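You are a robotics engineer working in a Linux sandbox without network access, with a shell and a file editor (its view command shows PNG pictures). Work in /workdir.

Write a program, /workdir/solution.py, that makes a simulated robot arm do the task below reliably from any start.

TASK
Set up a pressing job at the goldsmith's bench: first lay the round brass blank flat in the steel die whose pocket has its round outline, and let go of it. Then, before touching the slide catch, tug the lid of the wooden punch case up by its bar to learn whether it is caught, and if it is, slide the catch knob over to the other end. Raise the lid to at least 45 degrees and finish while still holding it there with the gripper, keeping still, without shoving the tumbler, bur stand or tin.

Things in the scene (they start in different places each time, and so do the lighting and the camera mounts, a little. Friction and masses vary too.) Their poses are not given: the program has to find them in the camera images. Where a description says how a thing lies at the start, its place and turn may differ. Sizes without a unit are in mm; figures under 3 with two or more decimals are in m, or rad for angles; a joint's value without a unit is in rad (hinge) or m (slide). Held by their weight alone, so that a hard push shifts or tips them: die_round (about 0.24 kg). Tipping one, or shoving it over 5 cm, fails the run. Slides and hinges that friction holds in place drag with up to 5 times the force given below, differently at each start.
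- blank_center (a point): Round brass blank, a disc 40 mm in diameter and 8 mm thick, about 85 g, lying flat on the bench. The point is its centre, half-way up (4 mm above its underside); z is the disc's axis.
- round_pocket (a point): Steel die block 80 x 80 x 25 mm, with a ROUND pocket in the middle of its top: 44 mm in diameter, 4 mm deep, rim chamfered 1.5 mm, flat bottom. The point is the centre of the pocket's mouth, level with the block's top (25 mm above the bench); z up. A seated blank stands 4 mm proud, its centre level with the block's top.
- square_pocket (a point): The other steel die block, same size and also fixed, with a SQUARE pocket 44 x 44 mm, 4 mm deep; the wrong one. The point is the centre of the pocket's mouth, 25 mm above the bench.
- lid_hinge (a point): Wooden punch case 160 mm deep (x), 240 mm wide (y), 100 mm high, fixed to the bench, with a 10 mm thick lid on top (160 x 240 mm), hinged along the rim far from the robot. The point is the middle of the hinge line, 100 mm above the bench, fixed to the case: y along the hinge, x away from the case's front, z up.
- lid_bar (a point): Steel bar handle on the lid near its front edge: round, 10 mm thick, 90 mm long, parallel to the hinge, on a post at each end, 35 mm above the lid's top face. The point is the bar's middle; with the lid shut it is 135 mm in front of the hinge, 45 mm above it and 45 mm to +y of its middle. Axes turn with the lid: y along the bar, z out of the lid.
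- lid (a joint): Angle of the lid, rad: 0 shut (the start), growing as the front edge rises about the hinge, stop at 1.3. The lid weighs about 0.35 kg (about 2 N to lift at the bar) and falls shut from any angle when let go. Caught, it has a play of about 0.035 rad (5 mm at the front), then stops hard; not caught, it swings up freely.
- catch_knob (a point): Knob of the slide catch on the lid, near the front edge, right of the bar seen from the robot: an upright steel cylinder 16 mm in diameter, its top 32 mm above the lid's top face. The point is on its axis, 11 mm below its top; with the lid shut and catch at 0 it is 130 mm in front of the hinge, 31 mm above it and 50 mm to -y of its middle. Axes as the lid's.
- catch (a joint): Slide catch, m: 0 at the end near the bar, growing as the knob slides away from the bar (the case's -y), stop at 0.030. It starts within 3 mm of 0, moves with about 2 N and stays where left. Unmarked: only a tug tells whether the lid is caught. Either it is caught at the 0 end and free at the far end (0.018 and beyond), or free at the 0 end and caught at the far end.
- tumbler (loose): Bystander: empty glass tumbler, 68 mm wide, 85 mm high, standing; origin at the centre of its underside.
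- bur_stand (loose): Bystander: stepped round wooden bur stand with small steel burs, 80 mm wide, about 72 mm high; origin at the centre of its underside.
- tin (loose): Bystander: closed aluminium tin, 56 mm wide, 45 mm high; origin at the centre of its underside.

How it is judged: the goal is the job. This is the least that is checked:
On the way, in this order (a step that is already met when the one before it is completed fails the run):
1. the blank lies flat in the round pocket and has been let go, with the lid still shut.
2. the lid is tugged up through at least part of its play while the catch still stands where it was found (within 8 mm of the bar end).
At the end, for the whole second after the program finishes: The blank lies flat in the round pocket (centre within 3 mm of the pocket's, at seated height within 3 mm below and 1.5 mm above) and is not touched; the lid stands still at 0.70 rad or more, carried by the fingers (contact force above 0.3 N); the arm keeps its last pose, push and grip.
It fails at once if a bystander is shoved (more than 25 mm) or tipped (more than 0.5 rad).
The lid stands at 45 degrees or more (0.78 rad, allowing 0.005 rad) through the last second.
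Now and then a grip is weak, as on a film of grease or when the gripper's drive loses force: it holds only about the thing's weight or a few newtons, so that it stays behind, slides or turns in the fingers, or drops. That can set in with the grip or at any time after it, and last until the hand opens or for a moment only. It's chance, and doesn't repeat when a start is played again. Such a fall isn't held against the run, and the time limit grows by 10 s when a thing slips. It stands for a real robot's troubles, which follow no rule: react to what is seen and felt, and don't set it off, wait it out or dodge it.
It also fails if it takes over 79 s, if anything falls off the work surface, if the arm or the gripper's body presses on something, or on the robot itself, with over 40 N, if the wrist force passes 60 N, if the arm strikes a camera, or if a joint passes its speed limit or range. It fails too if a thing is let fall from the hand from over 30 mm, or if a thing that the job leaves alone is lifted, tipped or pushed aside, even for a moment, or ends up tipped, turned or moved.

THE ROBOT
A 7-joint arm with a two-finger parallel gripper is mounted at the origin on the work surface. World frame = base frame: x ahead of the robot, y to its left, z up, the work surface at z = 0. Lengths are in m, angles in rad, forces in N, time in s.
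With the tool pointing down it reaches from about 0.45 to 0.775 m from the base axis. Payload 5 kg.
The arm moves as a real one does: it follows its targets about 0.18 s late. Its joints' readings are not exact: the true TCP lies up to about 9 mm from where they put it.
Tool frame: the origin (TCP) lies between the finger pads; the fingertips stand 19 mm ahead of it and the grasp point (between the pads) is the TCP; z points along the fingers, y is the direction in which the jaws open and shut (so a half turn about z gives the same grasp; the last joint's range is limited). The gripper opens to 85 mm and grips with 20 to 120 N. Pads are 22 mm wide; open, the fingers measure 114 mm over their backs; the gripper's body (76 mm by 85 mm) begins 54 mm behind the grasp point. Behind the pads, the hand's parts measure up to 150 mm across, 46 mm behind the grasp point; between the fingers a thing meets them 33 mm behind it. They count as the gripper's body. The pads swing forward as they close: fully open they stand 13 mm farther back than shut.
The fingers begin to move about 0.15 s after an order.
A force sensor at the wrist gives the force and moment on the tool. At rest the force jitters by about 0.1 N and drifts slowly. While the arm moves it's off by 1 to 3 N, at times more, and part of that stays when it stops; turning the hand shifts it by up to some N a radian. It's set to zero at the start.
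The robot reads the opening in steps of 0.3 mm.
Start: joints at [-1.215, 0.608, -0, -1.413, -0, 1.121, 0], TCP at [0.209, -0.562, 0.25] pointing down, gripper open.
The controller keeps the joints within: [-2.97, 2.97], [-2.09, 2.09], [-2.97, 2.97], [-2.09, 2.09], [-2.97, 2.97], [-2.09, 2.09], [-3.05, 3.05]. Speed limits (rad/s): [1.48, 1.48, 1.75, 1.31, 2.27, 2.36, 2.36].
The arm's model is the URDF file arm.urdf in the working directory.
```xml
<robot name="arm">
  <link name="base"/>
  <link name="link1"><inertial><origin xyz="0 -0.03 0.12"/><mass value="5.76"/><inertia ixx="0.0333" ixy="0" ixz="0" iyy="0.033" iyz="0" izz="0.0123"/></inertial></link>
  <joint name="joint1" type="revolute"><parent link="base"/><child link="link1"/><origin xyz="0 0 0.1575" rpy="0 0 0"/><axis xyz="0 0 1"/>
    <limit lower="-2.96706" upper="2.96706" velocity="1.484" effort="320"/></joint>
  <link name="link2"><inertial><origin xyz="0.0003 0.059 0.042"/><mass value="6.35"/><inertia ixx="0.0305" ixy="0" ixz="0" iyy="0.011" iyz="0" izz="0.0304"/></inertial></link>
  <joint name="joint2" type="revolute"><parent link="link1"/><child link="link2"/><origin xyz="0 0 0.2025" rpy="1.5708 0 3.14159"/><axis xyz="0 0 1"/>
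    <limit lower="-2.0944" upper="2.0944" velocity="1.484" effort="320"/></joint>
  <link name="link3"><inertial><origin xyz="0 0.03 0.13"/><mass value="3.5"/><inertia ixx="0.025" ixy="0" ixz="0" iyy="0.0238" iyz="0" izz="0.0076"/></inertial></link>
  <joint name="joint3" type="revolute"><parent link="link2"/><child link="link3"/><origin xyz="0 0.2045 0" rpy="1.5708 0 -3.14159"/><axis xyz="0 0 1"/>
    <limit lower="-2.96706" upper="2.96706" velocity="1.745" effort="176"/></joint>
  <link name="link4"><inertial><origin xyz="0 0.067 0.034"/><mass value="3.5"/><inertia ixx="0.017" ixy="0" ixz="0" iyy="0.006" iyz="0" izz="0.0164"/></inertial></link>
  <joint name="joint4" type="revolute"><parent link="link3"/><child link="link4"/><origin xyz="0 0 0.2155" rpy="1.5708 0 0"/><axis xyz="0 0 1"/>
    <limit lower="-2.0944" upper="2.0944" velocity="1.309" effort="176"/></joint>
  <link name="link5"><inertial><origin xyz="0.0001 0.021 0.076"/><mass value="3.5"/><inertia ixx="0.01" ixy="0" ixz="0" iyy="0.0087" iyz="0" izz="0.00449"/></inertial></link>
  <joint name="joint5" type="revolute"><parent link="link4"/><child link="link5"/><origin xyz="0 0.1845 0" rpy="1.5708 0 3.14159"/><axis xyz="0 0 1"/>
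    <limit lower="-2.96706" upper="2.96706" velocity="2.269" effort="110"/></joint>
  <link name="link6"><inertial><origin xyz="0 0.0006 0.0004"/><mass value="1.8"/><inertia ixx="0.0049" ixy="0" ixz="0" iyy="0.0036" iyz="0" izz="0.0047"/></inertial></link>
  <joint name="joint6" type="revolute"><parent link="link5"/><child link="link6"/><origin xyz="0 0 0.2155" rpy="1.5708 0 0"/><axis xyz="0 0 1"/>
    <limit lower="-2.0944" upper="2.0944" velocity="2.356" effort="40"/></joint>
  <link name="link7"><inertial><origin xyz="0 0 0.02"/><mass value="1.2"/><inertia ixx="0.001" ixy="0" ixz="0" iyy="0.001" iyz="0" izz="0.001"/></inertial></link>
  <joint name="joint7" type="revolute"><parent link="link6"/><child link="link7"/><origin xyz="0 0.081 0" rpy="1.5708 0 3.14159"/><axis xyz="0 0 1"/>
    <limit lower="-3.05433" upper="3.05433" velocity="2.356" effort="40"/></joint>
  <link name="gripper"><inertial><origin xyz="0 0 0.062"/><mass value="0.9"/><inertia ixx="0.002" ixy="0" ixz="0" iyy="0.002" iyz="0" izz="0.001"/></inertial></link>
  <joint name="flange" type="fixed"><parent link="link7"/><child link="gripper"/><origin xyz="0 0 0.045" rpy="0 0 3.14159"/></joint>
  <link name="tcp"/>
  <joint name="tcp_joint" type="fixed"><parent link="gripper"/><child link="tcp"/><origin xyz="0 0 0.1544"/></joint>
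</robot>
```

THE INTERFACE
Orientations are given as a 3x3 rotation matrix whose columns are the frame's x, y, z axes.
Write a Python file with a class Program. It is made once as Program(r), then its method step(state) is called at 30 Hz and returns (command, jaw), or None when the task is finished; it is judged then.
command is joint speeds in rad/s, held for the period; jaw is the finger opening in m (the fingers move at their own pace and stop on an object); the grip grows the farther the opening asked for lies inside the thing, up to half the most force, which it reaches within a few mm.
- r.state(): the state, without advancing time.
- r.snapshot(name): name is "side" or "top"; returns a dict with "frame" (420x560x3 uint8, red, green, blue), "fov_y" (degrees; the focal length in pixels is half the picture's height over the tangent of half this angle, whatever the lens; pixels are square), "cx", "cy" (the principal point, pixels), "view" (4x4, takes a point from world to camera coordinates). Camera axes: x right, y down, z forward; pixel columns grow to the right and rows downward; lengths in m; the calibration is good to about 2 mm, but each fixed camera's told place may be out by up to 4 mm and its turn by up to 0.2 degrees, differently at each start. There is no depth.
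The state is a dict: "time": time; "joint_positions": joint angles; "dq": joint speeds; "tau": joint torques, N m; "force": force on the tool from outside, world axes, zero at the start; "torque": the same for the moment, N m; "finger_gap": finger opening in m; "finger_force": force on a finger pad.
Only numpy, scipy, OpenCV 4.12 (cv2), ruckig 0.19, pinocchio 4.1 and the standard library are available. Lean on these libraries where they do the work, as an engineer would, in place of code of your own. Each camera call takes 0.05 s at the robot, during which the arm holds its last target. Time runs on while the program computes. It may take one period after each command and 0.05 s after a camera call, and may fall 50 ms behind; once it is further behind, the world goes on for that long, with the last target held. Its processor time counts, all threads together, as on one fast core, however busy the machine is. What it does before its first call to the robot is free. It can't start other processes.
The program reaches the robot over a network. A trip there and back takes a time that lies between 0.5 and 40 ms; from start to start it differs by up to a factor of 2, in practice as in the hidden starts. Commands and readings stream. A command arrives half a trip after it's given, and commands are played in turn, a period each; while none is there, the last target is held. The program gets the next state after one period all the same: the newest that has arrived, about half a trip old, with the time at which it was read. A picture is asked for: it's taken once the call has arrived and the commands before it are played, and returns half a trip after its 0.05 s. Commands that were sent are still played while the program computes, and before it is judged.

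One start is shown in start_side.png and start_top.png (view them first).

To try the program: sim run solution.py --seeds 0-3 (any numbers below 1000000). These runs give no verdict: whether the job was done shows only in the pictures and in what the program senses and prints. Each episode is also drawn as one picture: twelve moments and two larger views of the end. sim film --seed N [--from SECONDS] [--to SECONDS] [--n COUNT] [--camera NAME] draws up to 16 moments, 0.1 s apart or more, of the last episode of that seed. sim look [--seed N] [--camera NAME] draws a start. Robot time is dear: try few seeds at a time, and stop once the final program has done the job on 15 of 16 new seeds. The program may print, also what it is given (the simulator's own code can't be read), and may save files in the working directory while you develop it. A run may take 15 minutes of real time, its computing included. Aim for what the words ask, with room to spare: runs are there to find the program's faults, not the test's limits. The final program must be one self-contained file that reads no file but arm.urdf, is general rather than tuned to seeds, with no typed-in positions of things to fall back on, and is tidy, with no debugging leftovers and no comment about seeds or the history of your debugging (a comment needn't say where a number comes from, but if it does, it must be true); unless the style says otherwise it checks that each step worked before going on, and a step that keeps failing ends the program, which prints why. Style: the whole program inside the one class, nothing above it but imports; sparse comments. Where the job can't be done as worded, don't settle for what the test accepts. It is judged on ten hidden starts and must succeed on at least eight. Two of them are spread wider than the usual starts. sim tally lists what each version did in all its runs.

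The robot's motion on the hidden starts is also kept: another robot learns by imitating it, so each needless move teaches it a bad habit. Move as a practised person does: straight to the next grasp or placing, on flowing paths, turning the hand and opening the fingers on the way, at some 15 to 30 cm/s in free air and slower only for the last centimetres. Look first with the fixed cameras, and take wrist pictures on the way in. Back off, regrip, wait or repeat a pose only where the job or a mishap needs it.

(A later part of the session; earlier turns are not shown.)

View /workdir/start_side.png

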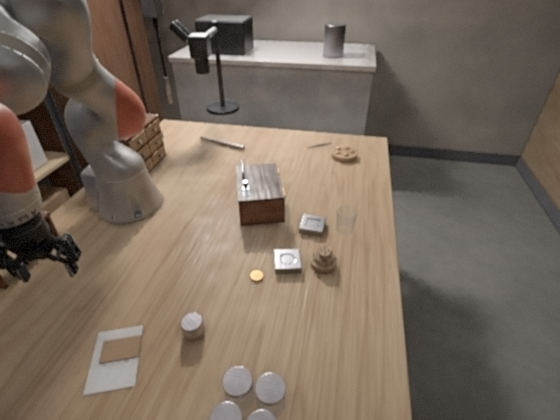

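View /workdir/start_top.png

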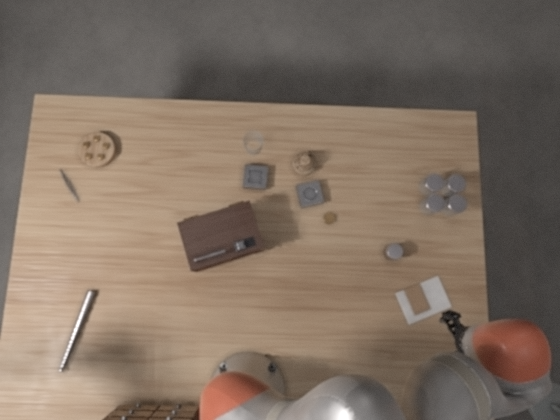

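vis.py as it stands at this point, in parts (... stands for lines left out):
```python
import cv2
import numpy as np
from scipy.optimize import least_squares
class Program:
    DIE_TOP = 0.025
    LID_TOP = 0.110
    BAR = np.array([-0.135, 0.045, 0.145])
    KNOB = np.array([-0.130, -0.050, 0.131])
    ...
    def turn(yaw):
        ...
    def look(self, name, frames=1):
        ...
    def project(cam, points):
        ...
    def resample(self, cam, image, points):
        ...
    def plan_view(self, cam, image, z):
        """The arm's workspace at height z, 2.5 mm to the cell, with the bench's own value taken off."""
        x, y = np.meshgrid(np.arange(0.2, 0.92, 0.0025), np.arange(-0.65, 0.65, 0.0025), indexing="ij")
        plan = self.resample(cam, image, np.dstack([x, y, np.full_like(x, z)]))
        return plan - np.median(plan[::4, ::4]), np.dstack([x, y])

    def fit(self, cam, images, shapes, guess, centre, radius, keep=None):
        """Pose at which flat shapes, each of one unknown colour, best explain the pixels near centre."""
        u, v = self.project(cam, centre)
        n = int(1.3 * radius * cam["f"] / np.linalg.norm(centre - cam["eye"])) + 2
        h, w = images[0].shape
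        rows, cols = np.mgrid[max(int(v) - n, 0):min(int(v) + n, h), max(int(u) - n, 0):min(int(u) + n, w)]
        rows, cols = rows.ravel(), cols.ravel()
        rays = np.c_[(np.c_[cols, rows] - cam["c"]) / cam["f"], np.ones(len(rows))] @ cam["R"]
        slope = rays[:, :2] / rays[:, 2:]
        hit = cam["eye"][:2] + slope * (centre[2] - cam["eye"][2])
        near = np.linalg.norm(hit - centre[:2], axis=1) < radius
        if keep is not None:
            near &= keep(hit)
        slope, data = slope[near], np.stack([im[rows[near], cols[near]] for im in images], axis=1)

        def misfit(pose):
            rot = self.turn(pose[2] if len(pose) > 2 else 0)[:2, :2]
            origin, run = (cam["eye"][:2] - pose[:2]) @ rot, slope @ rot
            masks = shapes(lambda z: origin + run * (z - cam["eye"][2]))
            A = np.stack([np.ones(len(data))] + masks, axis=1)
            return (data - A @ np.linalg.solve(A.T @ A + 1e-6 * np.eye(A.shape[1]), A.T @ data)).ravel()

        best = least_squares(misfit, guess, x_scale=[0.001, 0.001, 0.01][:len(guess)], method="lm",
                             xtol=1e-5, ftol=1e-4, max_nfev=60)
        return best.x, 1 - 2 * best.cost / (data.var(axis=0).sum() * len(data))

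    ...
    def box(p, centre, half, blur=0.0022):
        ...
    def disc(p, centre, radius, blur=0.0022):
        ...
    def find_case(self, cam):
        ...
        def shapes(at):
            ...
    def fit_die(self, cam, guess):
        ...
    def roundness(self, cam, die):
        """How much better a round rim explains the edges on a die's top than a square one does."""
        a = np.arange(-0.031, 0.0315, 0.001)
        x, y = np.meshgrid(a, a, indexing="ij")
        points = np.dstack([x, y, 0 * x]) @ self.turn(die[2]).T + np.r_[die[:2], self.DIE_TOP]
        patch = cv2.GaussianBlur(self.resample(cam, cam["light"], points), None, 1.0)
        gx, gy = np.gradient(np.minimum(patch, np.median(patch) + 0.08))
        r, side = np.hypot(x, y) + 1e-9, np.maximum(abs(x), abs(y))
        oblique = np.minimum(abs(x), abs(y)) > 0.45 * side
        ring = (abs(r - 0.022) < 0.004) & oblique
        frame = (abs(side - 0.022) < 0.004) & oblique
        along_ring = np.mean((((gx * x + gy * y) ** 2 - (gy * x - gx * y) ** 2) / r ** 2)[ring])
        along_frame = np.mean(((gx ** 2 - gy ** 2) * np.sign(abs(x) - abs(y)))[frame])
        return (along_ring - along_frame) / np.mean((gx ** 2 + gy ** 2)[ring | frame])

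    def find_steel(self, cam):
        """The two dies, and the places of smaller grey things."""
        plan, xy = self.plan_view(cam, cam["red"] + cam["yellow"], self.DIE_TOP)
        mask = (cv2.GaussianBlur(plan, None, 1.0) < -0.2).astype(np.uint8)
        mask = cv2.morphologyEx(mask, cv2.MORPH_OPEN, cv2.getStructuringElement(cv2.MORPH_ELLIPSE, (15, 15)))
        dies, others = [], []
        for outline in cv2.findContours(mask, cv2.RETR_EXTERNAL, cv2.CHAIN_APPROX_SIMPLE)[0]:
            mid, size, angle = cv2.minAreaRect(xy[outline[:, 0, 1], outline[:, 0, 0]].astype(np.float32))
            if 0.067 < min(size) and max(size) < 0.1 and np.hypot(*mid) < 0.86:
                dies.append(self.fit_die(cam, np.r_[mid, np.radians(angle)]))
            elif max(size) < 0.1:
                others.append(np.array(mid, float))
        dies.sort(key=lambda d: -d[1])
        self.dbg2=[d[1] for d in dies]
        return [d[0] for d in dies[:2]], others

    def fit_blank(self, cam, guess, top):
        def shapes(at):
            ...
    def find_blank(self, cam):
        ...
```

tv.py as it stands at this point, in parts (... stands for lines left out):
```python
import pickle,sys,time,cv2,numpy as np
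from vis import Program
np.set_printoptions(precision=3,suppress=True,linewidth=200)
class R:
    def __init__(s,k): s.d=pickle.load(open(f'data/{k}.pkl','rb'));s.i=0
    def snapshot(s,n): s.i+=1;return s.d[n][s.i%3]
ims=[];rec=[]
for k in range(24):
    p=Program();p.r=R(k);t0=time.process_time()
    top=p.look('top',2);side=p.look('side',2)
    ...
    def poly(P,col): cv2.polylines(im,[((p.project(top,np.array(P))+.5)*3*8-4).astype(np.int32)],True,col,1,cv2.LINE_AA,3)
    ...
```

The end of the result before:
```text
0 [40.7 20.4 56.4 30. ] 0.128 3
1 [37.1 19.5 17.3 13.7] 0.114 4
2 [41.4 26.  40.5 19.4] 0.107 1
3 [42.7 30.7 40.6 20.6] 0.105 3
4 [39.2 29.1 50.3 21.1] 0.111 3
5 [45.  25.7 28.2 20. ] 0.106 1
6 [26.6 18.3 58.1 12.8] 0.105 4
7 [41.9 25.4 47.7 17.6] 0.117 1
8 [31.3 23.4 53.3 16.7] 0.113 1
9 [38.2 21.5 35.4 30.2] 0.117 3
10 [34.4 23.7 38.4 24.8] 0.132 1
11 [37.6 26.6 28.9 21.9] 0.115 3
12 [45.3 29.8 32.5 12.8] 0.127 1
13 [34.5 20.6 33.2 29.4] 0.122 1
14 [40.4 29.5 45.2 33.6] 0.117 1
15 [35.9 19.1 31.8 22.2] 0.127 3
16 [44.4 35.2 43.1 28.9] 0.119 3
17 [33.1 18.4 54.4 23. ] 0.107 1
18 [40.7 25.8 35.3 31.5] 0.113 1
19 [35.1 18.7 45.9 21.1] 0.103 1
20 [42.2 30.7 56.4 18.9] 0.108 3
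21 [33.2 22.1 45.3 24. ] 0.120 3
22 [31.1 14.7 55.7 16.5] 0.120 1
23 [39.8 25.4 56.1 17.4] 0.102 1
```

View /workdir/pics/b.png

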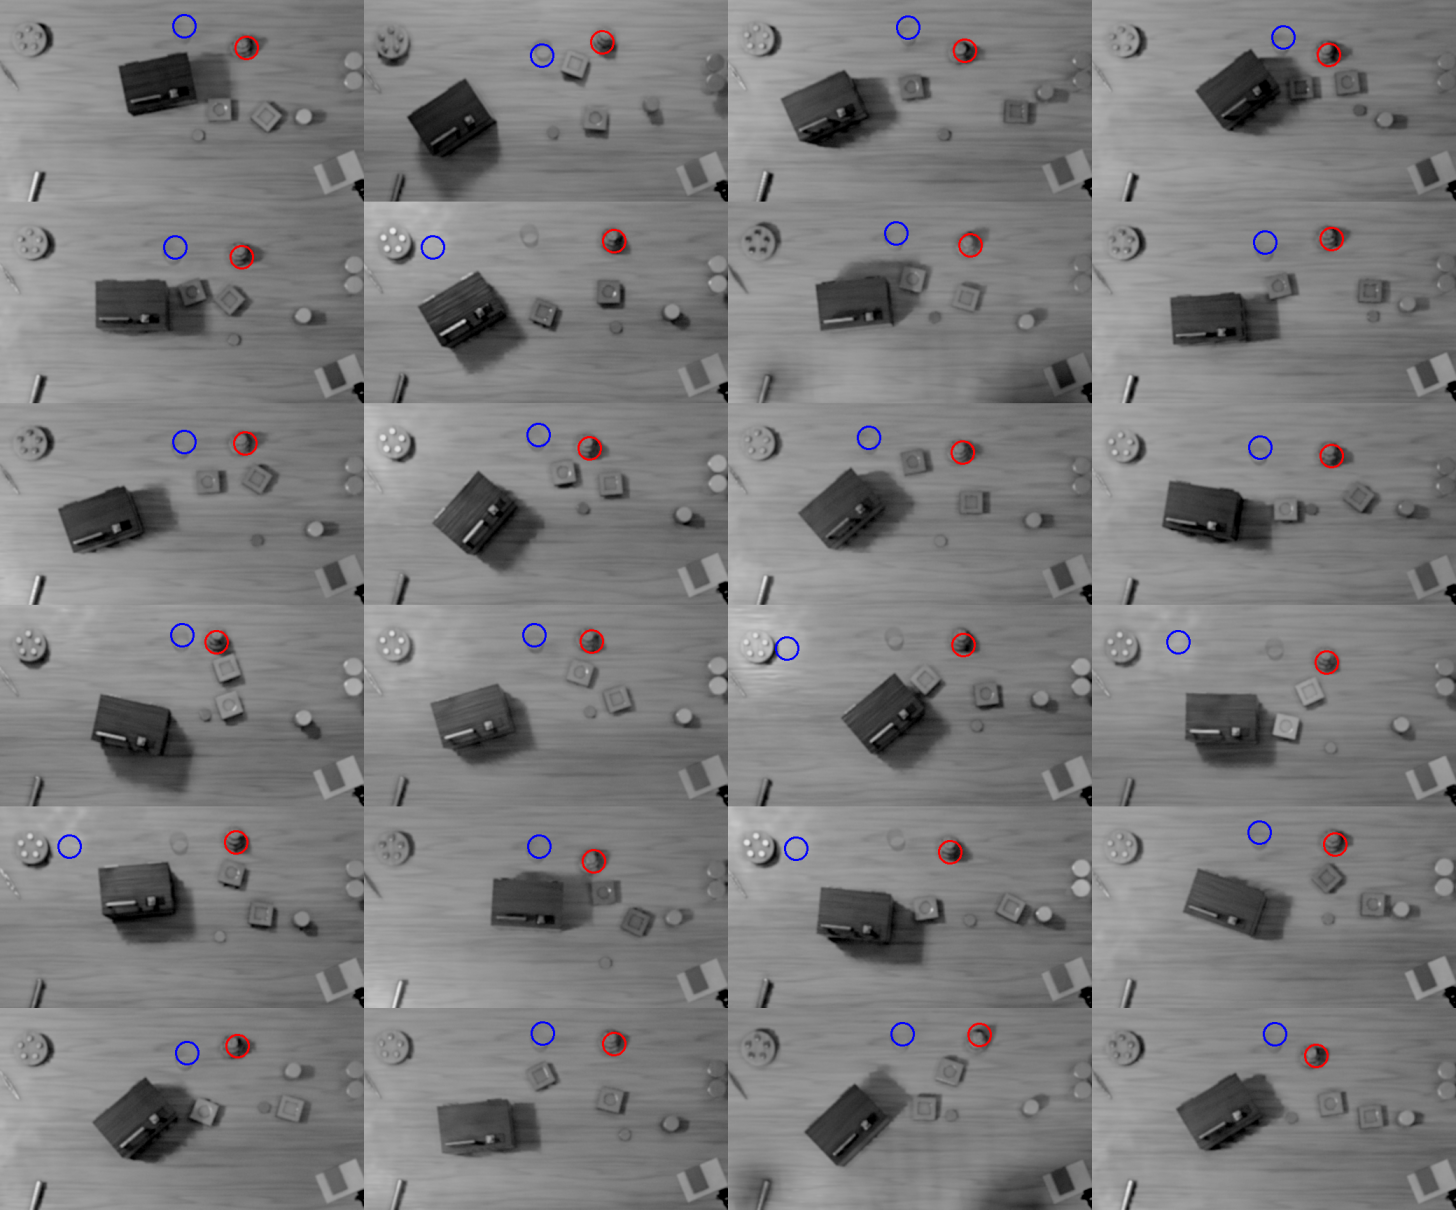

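```bash
cd /workdir; cat > solution.py <<'E'
import cv2
import numpy as np
import pinocchio as pin
import ruckig
from scipy.ndimage import map_coordinates
from scipy.optimize import least_squares


class Program:
    """Seats the blank in the round die, frees the case's lid if it is caught, and holds the lid open.

    A pose is (x, y, z, heading of the jaw axis) with the tool pointing down. Things are placed as the
    top camera sees them; self.error is how far the hand really is from where its joints put it.
    """

    DT = 1 / 30
    TIP = 0.019
    SENSOR = 0.1994
    DIE_TOP = 0.025
    LID_TOP = 0.110
    HINGE_HEIGHT = 0.100
    BAR = np.array([-0.135, 0.045, 0.145])
    KNOB = np.array([-0.130, -0.050, 0.131])
    CATCH_TRAVEL = 0.030
    LID_OPEN = 1.0
    UP = np.array([0, 0, 1.0, 0])

    def __init__(self, r):
        cv2.setNumThreads(1)
        self.r = r
        self.model = pin.buildModelFromUrdf("arm.urdf")
        self.data = self.model.createData()
        self.frame = self.model.getFrameId("tcp")
        self.state = r.state()
        self.q = np.array(self.state["joint_positions"], float)
        self.pose = self.forward(self.q)
        self.jaw = 0.085
        self.error = np.zeros(3)
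        self.doubt = np.diag([0.007, 0.007, 0.003]) ** 2
        self.script = self.job()

    def step(self, state):
        self.state = state
        try:
            next(self.script)
        except StopIteration:
            return None
        except RuntimeError as reason:
            print("Stopped:", reason)
            return None
        speed = (self.inverse(self.pose) - self.q) / self.DT
        speed /= max(1, np.max(np.abs(speed) / (0.85 * self.model.velocityLimit)))
        self.q = self.q + speed * self.DT
        return speed, self.jaw

    # ---- the job

    def job(self):
        self.survey()
        yield from self.seat_blank()
        yield from self.open_lid()
        print("Done: the blank is seated and the lid is held open.")

    def seat_blank(self):
        for _ in range(5):
            held = yield from self.pick_blank()
            held = held and (yield from self.place_blank())
            if held:
                self.jaw = 0.048
                yield from self.wait(0.5, until=lambda: self.state["finger_gap"] > 0.041)
                yield from self.travel(self.at_case(self.BAR), drop=0.05)
            else:
                print("The blank is not in the fingers.")
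                yield from self.stand_aside()
            top = self.look("top")
            self.locate_blank(top)
            miss = np.linalg.norm(self.blank[:2] - self.die[:2])
            print("#verify", 1e3 * (self.blank[:2] - self.die[:2]), self.felt_seated)
            if miss < (0.003 if held and self.felt_seated else 0.002):
                if not held:
                    self.jaw = 0.048
                    yield from self.travel(self.at_case(self.BAR), drop=0.05)
                return
            print(f"The blank lies {miss * 1000:.0f} mm from the pocket's centre; picking it up again.")
            self.register(self.look("side"))
        raise RuntimeError("the blank could not be seated in the round pocket")

    def pick_blank(self):
        floor = self.blank[2]
        in_pocket = any(np.linalg.norm(self.blank[:2] - d[:2]) < 0.022 for d in (self.die, self.other_die))
        heading = self.free_heading(self.blank, 0.066, 0.02)
        self.jaw = 0.066
        yield from self.travel(self.tips_at(self.blank + (0, 0, 0.02), heading, 0.066), drop=0.05)
        yield from self.wait(0.2)
        self.sight_hand(self.blank_shift, (0.15, 0.15))
        self.jaw = 0.056
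        margin = np.clip(3 * np.sqrt(self.doubt[2, 2]), 0.003, 0.009)
        height, _ = yield from self.touch(self.tips_at(self.blank + (0, 0, margin), heading, 0.056), 2 * margin + 0.003)
        if height is not None:
            self.correct(np.array([[0, 0, 1.0]]), [floor + self.TIP - self.setback(0.056) - height], [0.0002])
        print("#pick", self.blank, heading, 1e3 * self.error)
        yield from self.move(self.tips_at(self.blank + (0, 0, 0.001 if in_pocket else 0.0036), heading, 0.04))
        self.jaw = 0.0378
        yield from self.wait(0.5, until=lambda: self.state["finger_force"] > 12)
        while self.state["finger_force"] < 12 and self.jaw > 0.032:
            self.jaw -= 0.0003
            yield
        return self.holding()

    def place_blank(self):
        pocket = np.r_[self.die[:2], self.DIE_TOP]
        heading = self.free_heading(pocket, 0.048, 0.012)
        if not (yield from self.travel(self.tips_at(pocket + (0, 0, 0.011), heading, 0.04), 0.015, self.holding)):
            return False
        yield from self.wait(0.2)
        self.doubt = np.diag([0.002, 0.002, 0.0007]) ** 2
        e0 = self.error.copy()
        self.sight_hand(self.die_shift, (0.15, 0.3))
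        print("#place", self.die, heading, 1e3 * (self.error - e0), self.state["finger_gap"], self.state["finger_force"])
        seated = self.tips_at(pocket, heading, 0.04)
        goal, first, self.felt_seated = seated + 0.006 * self.UP, None, False
        for attempt in range(5):
            height, lever = yield from self.touch(goal, goal[2] - seated[2] + 0.005)
            if not self.holding():
                return False
            if height is None:
                break
            first = first or height
            print("#high", 1e3 * (height - seated[2]), 1e3 * lever)
            self.felt_seated = height - seated[2] < 0.0012 or first - height > 0.002
            if self.felt_seated or attempt == 4:
                break
            # It rests on the rim, and the pocket lies on the side away from the contact.
            goal = self.pose - np.r_[0.0022 * lever / np.linalg.norm(lever), 0, 0]
        return True

    def stand_aside(self):
        bearing = np.arctan2(self.pose[1], self.pose[0]) - 0.6
        self.jaw = 0.056
        yield from self.travel(np.r_[0.5 * np.cos(bearing), 0.5 * np.sin(bearing), 0.2, self.pose[3]], drop=0)
        yield from self.wait(0.2)

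    def open_lid(self):
        catch = 0.0
        for _ in range(6):
            outcome = "slipped"
            if (yield from self.clamp(0.010)):
                outcome = yield from self.raise_lid()
            if outcome == "open":
                return
            bar = self.at_case(self.BAR)
            if outcome == "caught":
                print("The lid is caught; sliding the catch over.")
                yield from self.move(bar)
                yield from self.slide_catch(catch, self.CATCH_TRAVEL - catch)
                catch = self.CATCH_TRAVEL - catch
                yield from self.let_go(0.034)
                self.jaw = 0.03
                yield from self.move(bar)
            else:
                print("The bar slipped; taking it again.")
                yield from self.let_go(0.04)
                if self.pose[2] > bar[2] + 0.03:
                    yield from self.move(bar + 0.04 * self.UP, bar)
                else:
                    yield from self.move(bar)
        raise RuntimeError("the lid could not be raised")

    def raise_lid(self):
        """Tugs the bar along its arc and, if nothing stops the lid, goes on to raise it."""
        axes = self.turn(self.case[2])
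        radius = np.hypot(self.BAR[0], self.BAR[2] - self.HINGE_HEIGHT)
        shut = np.arctan2(self.BAR[2] - self.HINGE_HEIGHT, -self.BAR[0])
        angle, speed, slip, still, lost = shut, 0.0, 0.0, 0, 0
        for _ in range(round(15 / self.DT)):
            force = (self.state["force"] - self.zero) @ axes
            inward = force @ (np.cos(angle), 0, -np.sin(angle))
            against = -force @ (np.sin(angle), 0, np.cos(angle))
            tugging = angle - shut < 0.075
            if angle - shut < 0.2 and against > 11:
                print("#caught", angle - shut, slip, force)
                self.pose = self.here()
                return "caught"
            lost = 0 if self.holding() else lost + 1
            if lost > 2 or (tugging and slip > 0.012):
                return "slipped"
            left = radius * max(shut + self.LID_OPEN - angle, 0)
            limit = 0.008 if tugging else min(0.12, np.sqrt(0.3 * left), left / self.DT)
            speed = min(speed + 0.006, limit * np.clip((24 - abs(inward)) / 14, 0, 1))
            after = angle + speed * self.DT / radius
            # The pads fix the bar along the jaws, so giving way there is read as slip along the fingers.
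            give = 0.00014 * self.DT * self.soften(np.array([inward, force[1]]))
            rise = radius * (np.sin(after) - np.sin(angle))
            self.pose = self.pose + np.r_[axes @ (radius * (np.cos(angle) - np.cos(after)) + give[0], give[1], rise), 0]
            angle = after + give[0] / (radius * np.sin(after))
            slip -= give[0] / np.tan(after)
            still = still + 1 if left < 0.002 else 0
            if still > 15 and self.holding():
                print("#open", angle - shut, slip, force, self.state["finger_gap"], self.state["finger_force"])
                return "open" if abs(self.state["finger_gap"] - 0.010) < 0.004 else "slipped"
            yield
        raise RuntimeError("the lid jams part of the way up")

    def slide_catch(self, place, end):
        along = np.r_[self.turn(self.case[2]) @ (0, -1, 0), 0]
        sense = np.sign(end - place)
        knob = self.at_case(np.r_[self.KNOB[:2], self.BAR[2]])
        free = self.CATCH_TRAVEL - 0.005
        for _ in range(4):
            yield from self.let_go(0.034)
            yield from self.move(knob + place * along)
            if not (yield from self.clamp(0.016)):
                continue
            across, speed, moved, drags = self.jaw_axis(), 0.0, 0.0, []
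            while moved < abs(end - place) + 0.014 and self.holding():
                force = self.state["force"] - self.zero
                drags.append(-sense * force @ along[:3])
                if drags[-1] > max(np.median(drags) + 6 if moved > 0.015 else 0, 8 if moved > 0.015 else 18):
                    print("#stop", moved, drags[-1], np.median(drags))
                    self.pose = self.here()
                    return
                speed = min(speed + 0.008, 0.05, np.sqrt(0.008 ** 2 + 0.3 * max(free - moved, 0)))
                moved += speed * self.DT
                self.pose = self.pose + self.DT * (sense * speed * along + 0.00014 * self.soften(force @ across[:3]) * across)
                yield
            print("The knob slipped; taking it again.")
            place, free = np.clip(place + sense * (moved - 0.016), 0, self.CATCH_TRAVEL), 0
        raise RuntimeError("the catch could not be slid to its other end")

    # ---- hand

    def holding(self):
        return self.state["finger_force"] > 0.05

    def jaw_axis(self):
        return np.array([np.cos(self.pose[3]), np.sin(self.pose[3]), 0, 0])

    @staticmethod
    def soften(force):
        return force - np.clip(force, -1.5, 1.5)

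    @staticmethod
    def setback(gap):
        """How far the pads stand behind their shut position."""
        return 0.0572 - np.sqrt(0.0575 ** 2 - (gap / 2 - 0.0057) ** 2)

    def let_go(self, gap):
        self.jaw = gap
        yield from self.wait(0.5, until=lambda: not self.holding())

    def clamp(self, width):
        """Closes lightly on a fixed part; the hand follows whichever finger meets it first."""
        yield from self.wait(0.1)
        axis, origin, met, side = self.jaw_axis(), self.pose, None, 0
        forces = []
        for tick in range(round(3.5 / self.DT)):
            if tick < 6:
                forces.append(self.state["force"])
                self.zero = np.median(forces, axis=0)
            push = (self.state["force"] - self.zero) @ axis[:3]
            gap, grip = self.state["finger_gap"], self.state["finger_force"]
            if met is None and abs(push) > 2 and self.holding():
                met, side = gap, np.sign(push)
            if self.jaw > width - 0.001:
                self.jaw = max(self.jaw - (0.05 if self.jaw > width + 0.018 else 0.022) * self.DT, width - 0.001)
            elif gap < width + 0.0003:
                if grip > 10 and abs(push) < 5:
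                    break
                origin = origin + 0.00014 * self.DT * self.soften(push) * axis
                if grip < 10:
                    self.jaw = max(self.jaw - 0.0001, width - 0.004)
            self.pose = origin + (side * max(met - max(self.jaw, width), 0) / 2 * axis if side else 0)
            yield
        print("#clamp", met, side, gap, grip, self.state["force"] - self.zero)
        if not self.holding():
            return False
        self.error = self.error - side * max((met or 0) - width, 0) / 2 * axis[:3]
        return True

    def touch(self, goal, depth):
        """Goes to goal and creeps on down; gives the height of contact and its lever from the tool's axis."""
        creep = 0.006 * self.DT
        path = self.blend([goal])
        if self.pose[2] - goal[2] > creep * len(path):
            path = self.blend([goal + creep * len(path) * self.UP])
            path -= np.outer(np.arange(1, len(path) + 1), creep * self.UP)
        path = np.vstack([path, path[-1] - np.outer(np.arange(creep, depth, creep), self.UP)])
        calm = [np.r_[self.state["force"], self.state["torque"]]]
        for self.pose in path:
            yield
            calm.append(np.r_[self.state["force"], self.state["torque"]])
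            zero = np.median(calm[-12:], axis=0)
            if calm[-1][2] - zero[2] > 2.5:
                break
        else:
            return None, None
        height = self.here()[2]
        self.pose = np.r_[self.pose[:2], height + 0.0005, self.pose[3]]
        load = calm[-1] - zero
        for _ in range(4):
            yield
            load += np.r_[self.state["force"], self.state["torque"]] - zero
        arm = self.SENSOR + self.TIP
        return height, np.array([-load[4] - arm * load[0], load[3] - arm * load[1]]) / load[2]

    # ---- motion

    @staticmethod
    def turn(angle):
        c, s = np.cos(angle), np.sin(angle)
        return np.array([[c, -s, 0], [s, c, 0], [0, 0, 1]])

    def forward(self, q):
        pin.framesForwardKinematics(self.model, self.data, np.asarray(q, float))
        tcp = self.data.oMf[self.frame]
        return np.r_[tcp.translation, np.arctan2(tcp.rotation[1, 1], tcp.rotation[0, 1])]

    def here(self):
        return np.r_[self.forward(self.state["joint_positions"])[:3], self.pose[3]]

    def inverse(self, pose):
        c, s = np.cos(pose[3]), np.sin(pose[3])
        reach = np.hypot(pose[0], pose[1])
        # Close to the base the elbow cannot fold far enough, so the wrist leans outward.
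        lean = max(np.sqrt(max(0.418 ** 2 - (pose[2] - 0.08) ** 2, 0)) - reach, 0) / 0.28
        goal = pin.exp3(lean / reach * np.array([-pose[1], pose[0], 0])) @ np.array([[-s, c, 0], [c, s, 0], [0, 0, -1]])
        q, used = self.q.copy(), [0, 1, 3, 4, 5, 6]
        for _ in range(3):
            J = pin.computeFrameJacobian(self.model, self.data, q, self.frame, pin.LOCAL_WORLD_ALIGNED)[:, used]
            pin.framesForwardKinematics(self.model, self.data, q)
            tcp = self.data.oMf[self.frame]
            miss = np.r_[pose[:3] - tcp.translation, pin.log3(goal @ tcp.rotation.T)]
            q[used] += np.linalg.solve(J.T @ J + 1e-6 * np.eye(6), J.T @ miss)
            q = np.clip(q, self.model.lowerPositionLimit + 0.015, self.model.upperPositionLimit - 0.015)
        return q

    def nearest_heading(self, point, heading):
        """The equivalent grasp that needs least turning and keeps the last joint in range."""
        options = heading + np.pi * (np.round((self.pose[3] - heading) / np.pi) + np.array([0, -1, 1]))
        swing = np.arctan2(point[1], point[0]) - np.arctan2(self.pose[1], self.pose[0])
        return min(options, key=lambda h: abs(h - self.pose[3]) + 10 * (abs(self.q[6] + swing - h + self.pose[3]) > 2.75))

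    def tips_at(self, point, heading, gap):
        return np.r_[point - self.error + (0, 0, self.TIP - self.setback(gap)), heading]

    def at_case(self, local):
        point = self.turn(self.case[2]) @ local + np.r_[self.case[:2], 0.001] - self.error
        return np.r_[point, self.nearest_heading(point, self.case[2])]

    def profile(self, length):
        """Share of a rest-to-rest move that is done after each period."""
        plan, move = ruckig.InputParameter(1), ruckig.Trajectory(1)
        plan.current_position, plan.target_position = [0.0], [length]
        plan.max_velocity, plan.max_acceleration, plan.max_jerk = [0.27], [0.6], [4.0]
        ruckig.Ruckig(1).calculate(plan, move)
        times = np.minimum(np.arange(1, int(move.duration / self.DT) + 2) * self.DT, move.duration)
        return np.array([move.at_time(t)[0][0] for t in times]) / length

    def blend(self, goals, overlap=0.6):
        """Poses, one to the period, along straight legs that overlap in time to round the corners."""
        legs, end = [], 0
        for change in np.diff([self.pose, *goals], axis=0):
            length = max(np.linalg.norm(change[:3]), 0.25 * abs(change[3]))
            if length > 1e-5:
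                share = self.profile(length)
                start = end - (min(int(overlap / self.DT), len(share) * 3 // 5, len(legs[-1][1]) * 3 // 5) if legs else 0)
                legs.append((start, share, change))
                end = start + len(share)
        path = np.tile(self.pose, (max(end, 1), 1))
        for start, share, change in legs:
            path[start:] += np.outer(np.r_[share, np.ones(end - start - len(share))], change)
        return path

    def follow(self, path, check=None):
        for i, self.pose in enumerate(path):
            yield
            if np.linalg.norm(self.state["force"]) > 40:
                self.pose = self.here()
                yield from self.wait(0.3)
                raise RuntimeError("the hand ran into something")
            if check and not check():
                steps = np.diff(path[i:i + 9], axis=0)
                for change in steps * np.linspace(1, 0, len(steps))[:, None]:
                    self.pose = self.pose + change
                    yield
                return False
        return True

    def move(self, *goals):
        yield from self.follow(self.blend(goals))

    def wait(self, seconds, until=None):
        for _ in range(round(seconds / self.DT)):
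            if until and until():
                return
            yield

    def clearance(self, poses, gap):
        """Least distance from the hand to each obstacle, for each pose."""
        g = gap / 2
        outline = [(0.013, g + 0.009, -0.021), (0.011, g + 0.009, 0), (0.014, g + 0.02, 0.018), (0.014, g + 0.032, 0.028),
                   (0.02, 0.07, 0.055), (0.02, 0.072, 0.085), (0.038, 0.02, 0.054), (0.028, 0.043, 0.054),
                   (0.05, 0, 0.14), (0.036, 0.036, 0.14)]
        x, y, z = np.vstack([np.array(outline) * (i, j, 1) for i in (-1, 1) for j in (-1, 1)]).T
        poses = np.asarray(poses) + np.r_[self.error, 0]
        c, s = np.cos(poses[:, 3:]), np.sin(poses[:, 3:])
        points = np.dstack([poses[:, :1] + y * c + x * s, poses[:, 1:2] + y * s - x * c])
        distances = []
        for centre, angle, half, rounding, top in self.obstacles():
            out = np.abs((points - centre) @ self.turn(angle)[:2, :2]) - half
            beside = np.linalg.norm(np.maximum(out, 0), axis=2) + np.minimum(out.max(axis=2), 0) - rounding
            distances.append(np.maximum(beside, poses[:, 2:3] + z - top).min(axis=1))
        return np.array(distances).T

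    def obstacles(self):
        axes = self.turn(self.case[2])[:2, :2]
        fittings = [((-0.08, 0), (0.08, 0.12), self.LID_TOP), (self.BAR[:2], (0.005, 0.05), 0.15),
                    (self.KNOB[:2], (0.008, 0.008), 0.142)]
        return ([(d[:2], d[2], 0.04, 0, self.DIE_TOP) for d in (self.die, self.other_die)]
                + [(self.case[:2] + axes @ mid, self.case[2], half, 0, top) for mid, half, top in fittings]
                + [(place, 0, 0, radius, top) for place, radius, top in self.bystanders])

    def free_heading(self, point, gap, margin):
        """A heading that leaves the hand room at point, shows both fingers to the side camera and turns little."""
        headings = [self.nearest_heading(point, self.pose[3] + a) for a in np.arange(-15, 16) * 0.1]
        room = self.clearance([self.tips_at(point, h, gap) for h in headings], gap)
        room = room[:, 2 if point[2] > 0 else 0:].min(axis=1)
        sight = point - self.empty["eye"]
        hidden = np.abs(np.cos(headings - np.arctan2(sight[1], sight[0])))
        cost = 300 * np.maximum(margin - room, 0) + 2 * np.maximum(hidden - 0.3, 0) + np.abs(headings - self.pose[3])
        return headings[np.argmin(cost)]

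    def travel(self, goal, drop, check=None):
        """Takes the lowest arch to goal that clears everything, and comes down on it from above."""
        gap = max(self.jaw, 0.04)
        wanted = np.minimum(self.clearance([self.pose, goal], gap).min(axis=0) - 0.002, 0.018)
        for level, overlap in ((0.065, 0.6), (0.09, 0.6), (0.13, 0.6), (0.17, 0.6), (0.2, 0.6), (0.21, 0.3)):
            up, over = self.pose.copy(), goal.copy()
            up[2], over[2] = max(up[2], level), max(goal[2] + drop, level)
            path = self.blend([up, over, goal], overlap)
            if np.all(self.clearance(path[::2], gap) > wanted):
                break
        print("#travel", level, overlap, self.clearance(path, gap).min(axis=0).round(3))
        return (yield from self.follow(path, check))

    # ---- where things are

    def survey(self):
        top, side = self.look("top", 2), self.look("side")
        self.case = self.find_case(top)
        dies, tins = self.find_steel(top)
        if len(dies) < 2:
            raise RuntimeError("the two dies are not both in view")
        self.other_die, self.die = sorted(dies, key=lambda d: self.roundness(top, d))
        self.felt_seated = False
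        self.locate_blank(top)
        self.bystanders = [(place, 0.028, 0.045) for place in tins] + self.find_bystanders(top)
        self.register(side)

    def locate_blank(self, top):
        """Sets self.blank to its centre and the height of what it lies on; the round die is measured anew."""
        place = self.find_blank(top)
        raised = top["eye"][:2] + (place - top["eye"][:2]) * (top["eye"][2] - 0.03) / (top["eye"][2] - 0.008)
        self.die = self.fit_die(top, self.die, raised)
        floor, face = 0.0, 0.008
        for die in (self.die, self.other_die):
            if np.abs((raised - die[:2]) @ self.turn(die[2])[:2, :2]).max() < 0.04:
                floor, place = self.DIE_TOP, raised
                face = self.DIE_TOP + (0.004 if np.linalg.norm(raised - die[:2]) < 0.006 else 0.007)
        self.blank, self.blank_face = np.r_[self.fit_blank(top, place, face, face - floor), floor], face

    def register(self, side):
        """Pixels by which the side camera sees the blank and the die off the places given by the top one."""
        def shift(seen, place, z):
            return self.project(side, np.r_[seen[:2], z]) - self.project(side, np.r_[place[:2], z])

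        self.empty = side
        self.die_shift = shift(self.fit_die(side, self.die, self.blank[:2]), self.die, self.DIE_TOP)
        other = shift(self.fit_die(side, self.other_die, self.blank[:2]), self.other_die, self.DIE_TOP)
        self.blank_shift = (self.die_shift + other) / 2
        print("#shifts", self.die_shift, other, shift(self.fit_blank(side, self.blank[:2], self.blank_face, 0.008), self.blank, self.blank_face))

    def sight_hand(self, shift, spread):
        side = self.look("side")
        self.state = self.r.state()
        pose = self.here()
        seen = self.find_hand(side, pose, self.state["finger_gap"])
        print("#hand", seen)
        slope = (self.project(side, pose[:3] + 0.001 * np.eye(3)) - self.project(side, pose[:3])).T / 0.001
        self.correct(slope, seen - shift, spread)

    def correct(self, slope, measured, spread):
        """Kalman update of the hand's error."""
        gain = self.doubt @ slope.T @ np.linalg.inv(slope @ self.doubt @ slope.T + np.diag(spread) ** 2)
        self.error = self.error + gain @ (measured - slope @ self.error)
        self.doubt = self.doubt - gain @ slope @ self.doubt

    # ---- vision

    def look(self, name, frames=1):
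        """A picture as log brightness and two log colour ratios, which shadows hardly change."""
        shots = [self.r.snapshot(name) for _ in range(frames)]
        cam = shots[0]
        red, green, blue = cv2.split(cv2.log(np.mean([s["frame"] for s in shots], axis=0, dtype=np.float32) + 4))
        view = np.asarray(cam["view"])
        return {"R": view[:3, :3], "eye": -view[:3, :3].T @ view[:3, 3], "c": np.array([cam["cx"], cam["cy"]]),
                "f": len(red) / 2 / np.tan(np.radians(cam["fov_y"]) / 2),
                "light": (red + green + blue) / 3, "red": red - green, "yellow": green - blue}

    @staticmethod
    def project(cam, points):
        p = (points - cam["eye"]) @ cam["R"].T
        return p[..., :2] / p[..., 2:] * cam["f"] + cam["c"]

    def resample(self, cam, image, points):
        uv = self.project(cam, points).astype(np.float32)
        return cv2.remap(image, uv, None, cv2.INTER_LINEAR, borderMode=cv2.BORDER_REPLICATE)

    def plan_view(self, cam, image, z):
        """The arm's workspace at height z, 2.5 mm to the cell, with the bench's own value taken off."""
        x, y = np.meshgrid(np.arange(0.15, 0.92, 0.0025), np.arange(-0.65, 0.65, 0.0025), indexing="ij")
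        corners = [(0, 0), (0, x.shape[1] - 1), (len(x) - 1, 0), (len(x) - 1, x.shape[1] - 1)]
        pixels = self.project(cam, np.array([(x[c], y[c], z) for c in corners]))
        warp = cv2.getPerspectiveTransform(np.float32(pixels), np.float32(corners)[:, ::-1].copy())
        plan = cv2.warpPerspective(image, warp, x.shape[::-1], borderMode=cv2.BORDER_REPLICATE)
        return plan - np.median(plan[::4, ::4]), np.dstack([x, y])

    def fit(self, cam, images, shapes, guess, centre, radius):
        """Pose at which flat shapes, each of one unknown colour, best explain the pixels near centre."""
        u, v = self.project(cam, centre).astype(int)
        n = int(1.3 * radius * cam["f"] / np.linalg.norm(centre - cam["eye"])) + 2
        h, w = images[0].shape
        rows, cols = np.mgrid[max(v - n, 0):min(v + n, h), max(u - n, 0):min(u + n, w)].reshape(2, -1)
        rays = np.c_[(np.c_[cols, rows] - cam["c"]) / cam["f"], np.ones(len(rows))] @ cam["R"]
        slope = rays[:, :2] / rays[:, 2:]
        near = np.linalg.norm(cam["eye"][:2] + slope * (centre[2] - cam["eye"][2]) - centre[:2], axis=1) < radius
        slope, data = slope[near], np.stack([image[rows[near], cols[near]] for image in images], axis=1)

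        def misfit(pose):
            axes = self.turn(pose[2] if len(pose) > 2 else 0)[:2, :2]
            origin, run = (cam["eye"][:2] - pose[:2]) @ axes, slope @ axes
            A = np.stack([np.ones(len(data))] + shapes(lambda z: origin + run * (z - cam["eye"][2])), axis=1)
            return (data - A @ np.linalg.solve(A.T @ A + 1e-6 * np.eye(A.shape[1]), A.T @ data)).ravel()

        best = least_squares(misfit, guess, x_scale=[0.001, 0.001, 0.01][:len(guess)], method="lm",
                             xtol=1e-5, ftol=1e-4, max_nfev=60)
        return best.x

    @staticmethod
    def box(p, centre, half):
        edge = 0.5 + 0.5 * np.tanh((np.array(half) - np.abs(p - centre)) / 0.0033)
        return edge[:, 0] * edge[:, 1]

    @staticmethod
    def disc(p, centre, radius):
        return 0.5 + 0.5 * np.tanh((radius - np.hypot(*(p - centre).T)) / 0.0033)

    @staticmethod
    def rectangles(mask, xy):
        for outline in cv2.findContours(mask, cv2.RETR_EXTERNAL, cv2.CHAIN_APPROX_SIMPLE)[0]:
            mid, size, angle = cv2.minAreaRect(xy[outline[:, 0, 1], outline[:, 0, 0]].astype(np.float32))
            yield np.array(mid), sorted(size), np.radians(angle) + (np.pi / 2 if size[0] > size[1] else 0)

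    def find_case(self, cam):
        """The middle of the hinge and the case's heading."""
        plan, xy = self.plan_view(cam, cam["red"] - cam["yellow"], self.LID_TOP)
        mask = (cv2.GaussianBlur(plan, None, 1.5) > 0.06).astype(np.uint8)
        mask = cv2.morphologyEx(mask, cv2.MORPH_OPEN, np.ones((5, 5), np.uint8))
        options = [(abs(size[0] - 0.17) + abs(size[1] - 0.245), mid, angle) for mid, size, angle in self.rectangles(mask, xy)]
        mismatch, mid, angle = min(options, key=lambda o: o[0], default=(1, None, None))
        if mismatch > 0.1:
            raise RuntimeError("the punch case is not in view")
        if mid @ self.turn(angle)[:2, 0] < 0:
            angle -= np.pi

        def shapes(at):
            body = [self.box(at(z), (-0.08, 0), (0.08, 0.12)) for z in (self.LID_TOP, 0.075, 0.04, 0.005)]
            return [body[0], np.max(body, axis=0), self.box(at(self.BAR[2]), self.BAR[:2], (0.005, 0.05)),
                    self.box(at(self.LID_TOP + 0.005), self.KNOB[:2] - (0, 0.015), (0.014, 0.03))]

        guess = np.r_[mid + 0.085 * self.turn(angle)[:2, 0], angle]
        return self.fit(cam, [cam["red"], cam["yellow"], 0.25 * cam["light"]], shapes, guess, np.r_[mid, self.LID_TOP], 0.165)

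    def find_steel(self, cam):
        """The two dies, and the places of smaller grey things."""
        plan, xy = self.plan_view(cam, cam["red"] + cam["yellow"], self.DIE_TOP)
        mask = (cv2.GaussianBlur(plan, None, 1.0) < -0.2).astype(np.uint8)
        mask = cv2.morphologyEx(mask, cv2.MORPH_OPEN, cv2.getStructuringElement(cv2.MORPH_ELLIPSE, (15, 15)))
        dies, tins = [], []
        for mid, size, angle in self.rectangles(mask, xy):
            if 0.068 < size[0] and size[1] < 0.1 and np.hypot(*mid) < 0.83:
                dies.append((abs(size[0] - 0.079) + abs(size[1] - 0.079), np.r_[mid, angle]))
            elif 0.045 < size[0] and size[1] < 0.075:
                tins.append(mid)
        return [self.fit_die(cam, guess) for _, guess in sorted(dies, key=lambda d: d[0])[:2]], tins

    def fit_die(self, cam, guess, blank=None):
        def shapes(at):
            face = [self.box(at(self.DIE_TOP), 0, (0.04, 0.04))]
            if blank is not None and np.linalg.norm(blank - guess[:2]) < 0.05:
                face.append(self.disc(at(0.03), (blank - guess[:2]) @ self.turn(guess[2])[:2, :2], 0.02))
            return face
        return self.fit(cam, [cam["red"] + cam["yellow"]], shapes, guess, np.r_[guess[:2], self.DIE_TOP], 0.066)

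    def roundness(self, cam, die):
        """How much better a round rim explains the edges on a die's top than a square one does."""
        x, y = np.mgrid[-31:32, -31:32] * 0.001
        points = np.dstack([x, y, 0 * x]) @ self.turn(die[2]).T + np.r_[die[:2], self.DIE_TOP]
        patch = cv2.GaussianBlur(self.resample(cam, cam["light"], points), None, 1.0)
        gx, gy = np.gradient(np.minimum(patch, np.median(patch) + 0.08))
        r, side = np.hypot(x, y) + 1e-9, np.maximum(abs(x), abs(y))
        oblique = np.minimum(abs(x), abs(y)) > 0.45 * side
        ring, frame = (abs(r - 0.022) < 0.004) & oblique, (abs(side - 0.022) < 0.004) & oblique
        on_ring = np.mean((((gx * x + gy * y) ** 2 - (gy * x - gx * y) ** 2) / r ** 2)[ring])
        on_frame = np.mean(((gx ** 2 - gy ** 2) * np.sign(abs(x) - abs(y)))[frame])
        return (on_ring - on_frame) / np.mean((gx ** 2 + gy ** 2)[ring | frame])

    def find_blank(self, cam):
        plan, xy = self.plan_view(cam, cam["yellow"] - 0.8 * cam["red"], 0.008)
        r = np.hypot(*np.mgrid[-12:13, -12:13]) * 0.0025
        inner, outer = (cv2.filter2D(plan, -1, k / k.sum()) for k in (r < 0.018, (r > 0.023) & (r < 0.03)))
        score = np.minimum(inner, inner - outer) * (np.hypot(xy[..., 0], xy[..., 1]) < 0.8)
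        if score.max() < 0.025:
            raise RuntimeError("the blank is not in view")
        return xy[np.unravel_index(score.argmax(), score.shape)]

    def fit_blank(self, cam, guess, top, proud):
        def shapes(at):
            face = self.disc(at(top), 0, 0.02)
            return [face, np.maximum(face, self.disc(at(top - proud), 0, 0.02))]
        return self.fit(cam, [cam["yellow"] - 0.8 * cam["red"]], shapes, guess, np.r_[guess, top], 0.033)

    def find_bystanders(self, cam):
        """The bur stand by its busy texture and the tumbler as a faint grey patch, if they are near the work."""
        light, xy = self.plan_view(cam, cam["light"], 0.04)
        colour, _ = self.plan_view(cam, cam["red"] + cam["yellow"], 0.04)
        light, colour, xy = cv2.cornerMinEigenVal(light, 5)[::2, ::2], colour[::2, ::2], xy[::2, ::2]
        local = (xy - self.case[:2]) @ self.turn(self.case[2])[:2, :2]
        from_blank, from_die = (np.linalg.norm(xy - p[:2], axis=2) for p in (self.blank, self.die))
        bare = ((abs(local[..., 0] + 0.08) > 0.11) | (abs(local[..., 1]) > 0.15)) & (from_blank > 0.035)
        bare &= cv2.dilate((colour < -0.17).astype(np.uint8), np.ones((5, 5))) == 0
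        near = bare & (np.minimum(from_blank, from_die) < 0.22) & (from_blank > 0.055) & (from_die > 0.08)
        busy = cv2.GaussianBlur(np.sqrt(np.maximum(light, 0)) * bare, None, 4)
        spot = cv2.GaussianBlur(colour * bare, None, 3)
        around = np.minimum.reduce([np.roll(spot, 11, 1), np.roll(spot, -11, 1), cv2.GaussianBlur(colour * bare, None, 12)])
        found = []
        for score, least, radius, top in ((busy * near, 0.026, 0.04, 0.072), ((around - spot) * near, 0.016, 0.036, 0.085)):
            if score.max() > least:
                found.append((xy[np.unravel_index(score.argmax(), score.shape)], radius, top))
        return found

    def hand_parts(self, gap):
        """Corners of the convex parts of the gripper's outline: across the pads, along the jaws, up from the TCP."""
        g, b = gap / 2, self.setback(gap)
        swing = np.arcsin((g - 0.0057) / 0.0575) - 0.58
        knuckle = (0.0306 + 0.0317 * np.cos(swing), 0.0887 + 0.0317 * np.sin(swing))
        inner, outer = (g + 0.0075, b + 0.0255), (g + 0.0255, b + 0.032)
        links = [((g + 0.0051, b - 0.015), (g + 0.0078, b + 0.02), 0.0039, 0.0075), (inner, outer, 0.0017, 0.008),
                 (inner, (0.0132, 0.0827), 0.0033, 0.013), (outer, knuckle, 0.0037, 0.0098),
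                 (knuckle, (0.0306, 0.0887), 0.0017, 0.0052)]
        c, s = np.cos(np.arange(12) * np.pi / 6), np.sin(np.arange(12) * np.pi / 6)
        parts = [np.vstack([np.c_[0.0372 * c, 0.0372 * s, np.full(12, z)] for z in (0.0855, 0.15)]),
                 np.array([(x, y, z) for x in (-0.0237, 0.0237) for y in (-0.0264, 0.0264) for z in (0.0698, 0.1)])]
        for start, end, radius, half in links:
            part = np.vstack([np.c_[np.full(12, x), y + radius * c, z + radius * s]
                              for y, z in (start, end) for x in (-half, half)])
            parts += [part, part * (1, -1, 1)]
        return parts

    def find_hand(self, cam, pose, gap):
        """Pixels by which the gripper's dark outline is seen off the place that the joints give."""
        n = 80
        corner = np.round(self.project(cam, pose[:3] + (0, 0, 0.04))) - n // 2
        mask = np.zeros((8 * n, 8 * n), np.uint8)
        for part in self.hand_parts(gap):
            uv = self.project(cam, part @ self.turn(pose[3] - np.pi / 2).T + pose[:3]) - corner
            cv2.fillConvexPoly(mask, cv2.convexHull(np.round((8 * uv + 3.5) * 16).astype(np.int32)), 255, shift=4)
        mask = cv2.GaussianBlur(np.float32(cv2.resize(mask, (4 * n, 4 * n), interpolation=cv2.INTER_AREA)) / 255, None, 3.3)
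        v, u = np.mgrid[:n, :n]
        wrist, tips = (self.project(cam, pose[:3] + (0, 0, z))[1] - corner[1] for z in (0.1, -0.02))
        used = (v > wrist) & (v < tips) & (abs(u - n / 2) < 30)
        seen, behind = (np.exp(cv2.getRectSubPix(c["light"], (n, n), tuple(corner + (n - 1) / 2)))[used]
                        for c in (cam, self.empty))
        dark, v, u = np.percentile(seen, 5), v[used], u[used]

        def misfit(shift):
            cover = map_coordinates(mask, [4 * (v - shift[1]) + 1.5, 4 * (u - shift[0]) + 1.5], order=1, output=float)
            return (cover * dark + (1 - cover) * behind - seen) / 15

        start = min(((i, j) for i in range(-6, 7, 2) for j in range(-6, 7, 2)), key=lambda s: np.abs(misfit(s)).sum())
        return least_squares(lambda d: misfit(start + d), np.zeros(2), loss="cauchy", xtol=1e-3).x + start
E
cat > tv2.py <<'E'
import pickle,time,numpy as np
from solution import Program
np.set_printoptions(precision=3,suppress=True,linewidth=200)
class R:
    def __init__(s,k): s.d=pickle.load(open(f'data/{k}.pkl','rb'));s.i=0
    def snapshot(s,n): s.i+=1;return s.d[n][s.i%3]
    def state(s): return s.d['st']
for k in range(24):
    p=Program(R(k));t=time.process_time();p.survey();t=time.process_time()-t
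    h=p.free_heading(p.blank,.066,.02);h2=p.free_heading(np.r_[p.die[:2],.025],.048,.012)
    print(k,'%.2f'%t,p.case,p.die,p.blank,'%.1f %.1f'%(h-p.pose[3],h2-p.pose[3]),[(b[0].round(2).tolist(),b[1]) for b in p.bystanders])
E
OMP_NUM_THREADS=1 python tv2.py | grep -v '^#'
```

```text
0 1.22 [0.688 0.092 0.196] [ 0.531 -0.137  3.174] [ 0.438 -0.06   0.   ] 0.0 0.0 [([0.7, -0.62], 0.028), ([0.64, -0.62], 0.028), ([0.73, -0.23], 0.04)]
1 0.79 [0.554 0.37  0.588] [ 0.498 -0.179  1.493] [ 0.448 -0.025  0.   ] 0.0 0.0 [([0.7, -0.61], 0.028), ([0.63, -0.61], 0.028)]
2 0.91 [0.601 0.322 0.415] [ 0.61  -0.006  0.152] [ 0.441 -0.127  0.   ] 0.0 0.0 [([0.59, -0.49], 0.028), ([0.73, -0.19], 0.04), ([0.82, 0.0], 0.036)]
3 0.55 [0.652 0.165 0.641] [ 0.628 -0.266  0.114] [ 0.53  -0.314  0.   ] 0.9 0.0 [([0.7, -0.62], 0.028), ([0.63, -0.62], 0.028), ([0.73, -0.2], 0.04)]
4 0.87 [ 0.618  0.164 -0.011] [ 0.599 -0.037  0.334] [ 0.429 -0.191  0.   ] 0.0 0.0 [([0.7, -0.62], 0.028), ([0.63, -0.62], 0.028), ([0.51, -0.44], 0.028), ([0.72, -0.22], 0.04), ([0.76, 0.02], 0.036)]
5 0.68 [0.595 0.325 0.506] [ 0.599 -0.227  3.135] [ 0.473 -0.258  0.   ] 0.0 0.0 [([0.53, -0.46], 0.028), ([0.78, -0.25], 0.04)]
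6 0.59 [0.624 0.193 0.112] [ 0.645 -0.011  1.336] [ 0.509 -0.089  0.   ] 0.0 0.0 [([0.7, -0.62], 0.028), ([0.63, -0.62], 0.028), ([0.81, 0.04], 0.036)]
7 0.83 [0.57  0.224 0.054] [ 0.62  -0.016  0.238] [ 0.515 -0.363  0.   ] 1.0 0.0 [([0.76, -0.19], 0.04), ([0.78, 0.03], 0.036)]
8 0.95 [0.572 0.297 0.306] [ 0.641 -0.094  0.08 ] [ 0.431 -0.275  0.   ] 0.0 0.0 [([0.47, -0.48], 0.028), ([0.78, -0.23], 0.04), ([0.78, -0.01], 0.036)]
9 0.87 [0.573 0.301 0.831] [ 0.675 -0.064  0.161] [ 0.547 -0.135  0.   ] 0.0 0.0 [([0.71, -0.62], 0.028), ([0.64, -0.62], 0.028), ([0.76, -0.16], 0.04), ([0.81, 0.02], 0.036)]
10 1.08 [0.596 0.281 0.698] [ 0.713 -0.012  0.189] [ 0.429 -0.112  0.   ] 0.0 0.0 [([0.5, -0.45], 0.028), ([0.74, -0.19], 0.04), ([0.8, 0.14], 0.036)]
11 0.72 [ 0.604  0.226 -0.184] [ 0.543 -0.043  3.146] [ 0.545 -0.137  0.   ] 0.0 0.0 [([0.7, -0.62], 0.028), ([0.63, -0.62], 0.028), ([0.73, -0.21], 0.04), ([0.74, 0.05], 0.036)]
12 0.68 [ 0.56   0.152 -0.223] [ 0.563 -0.171  1.911] [ 0.53  -0.087  0.   ] 0.0 0.0 [([0.52, -0.44], 0.028), ([0.78, -0.13], 0.04)]
13 0.61 [0.59  0.269 0.259] [ 0.681 -0.125  2.837] [ 0.54  -0.161  0.   ] 0.0 0.0 [([0.52, -0.5], 0.028), ([0.79, -0.17], 0.04), ([0.81, 0.04], 0.036)]
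14 0.89 [0.584 0.134 0.674] [ 0.603 -0.276  0.122] [ 0.49  -0.245  0.   ] 0.2 0.0 [([0.59, -0.47], 0.028), ([0.78, -0.19], 0.04)]
15 1.07 [ 0.587  0.171 -0.039] [ 0.487 -0.044  2.928] [ 0.41  -0.208  0.   ] 0.0 0.0 [([0.7, -0.62], 0.028), ([0.63, -0.62], 0.028)]
16 0.76 [0.689 0.158 0.083] [ 0.685 -0.181  1.3  ] [ 0.457 -0.138  0.   ] 0.0 0.0 [([0.7, -0.62], 0.028), ([0.63, -0.62], 0.028), ([0.52, -0.43], 0.028), ([0.79, -0.2], 0.04), ([0.8, 0.0], 0.036)]
17 0.71 [ 0.639  0.052 -0.06 ] [ 0.613 -0.207  0.088] [ 0.36  -0.219  0.   ] 0.0 0.0 [([0.52, -0.46], 0.028), ([0.73, -0.18], 0.04)]
18 1.03 [ 0.6    0.172 -0.103] [ 0.558 -0.057  0.139] [ 0.516 -0.22   0.   ] 0.0 0.0 [([0.54, -0.48], 0.028), ([0.76, -0.15], 0.04)]
19 0.89 [ 0.64   0.134 -0.341] [ 0.571 -0.358 -0.045] [ 0.521 -0.198  0.   ] 0.0 0.0 [([0.55, -0.46], 0.028)]
20 0.85 [0.579 0.207 0.687] [ 0.551 -0.082  2.748] [ 0.569 -0.302  0.   ] -0.2 0.0 [([0.7, -0.62], 0.028), ([0.63, -0.62], 0.028), ([0.77, -0.21], 0.04), ([0.76, -0.02], 0.036)]
21 0.83 [0.567 0.239 0.083] [ 0.594 -0.233  2.889] [ 0.469 -0.289  0.   ] 0.0 0.0 [([0.7, -0.62], 0.028), ([0.63, -0.62], 0.028), ([0.79, -0.25], 0.04)]
22 0.48 [0.552 0.265 0.754] [ 0.695 -0.145  1.254] [ 0.541 -0.151  0.   ] 0.0 0.0 [([0.57, -0.44], 0.028), ([0.82, -0.25], 0.04), ([0.83, 0.02], 0.036)]
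23 1.15 [0.603 0.224 0.572] [ 0.579 -0.206  0.14 ] [ 0.532 -0.066  0.   ] 0.0 0.0 [([0.53, -0.48], 0.028), ([0.75, -0.15], 0.04)]
```

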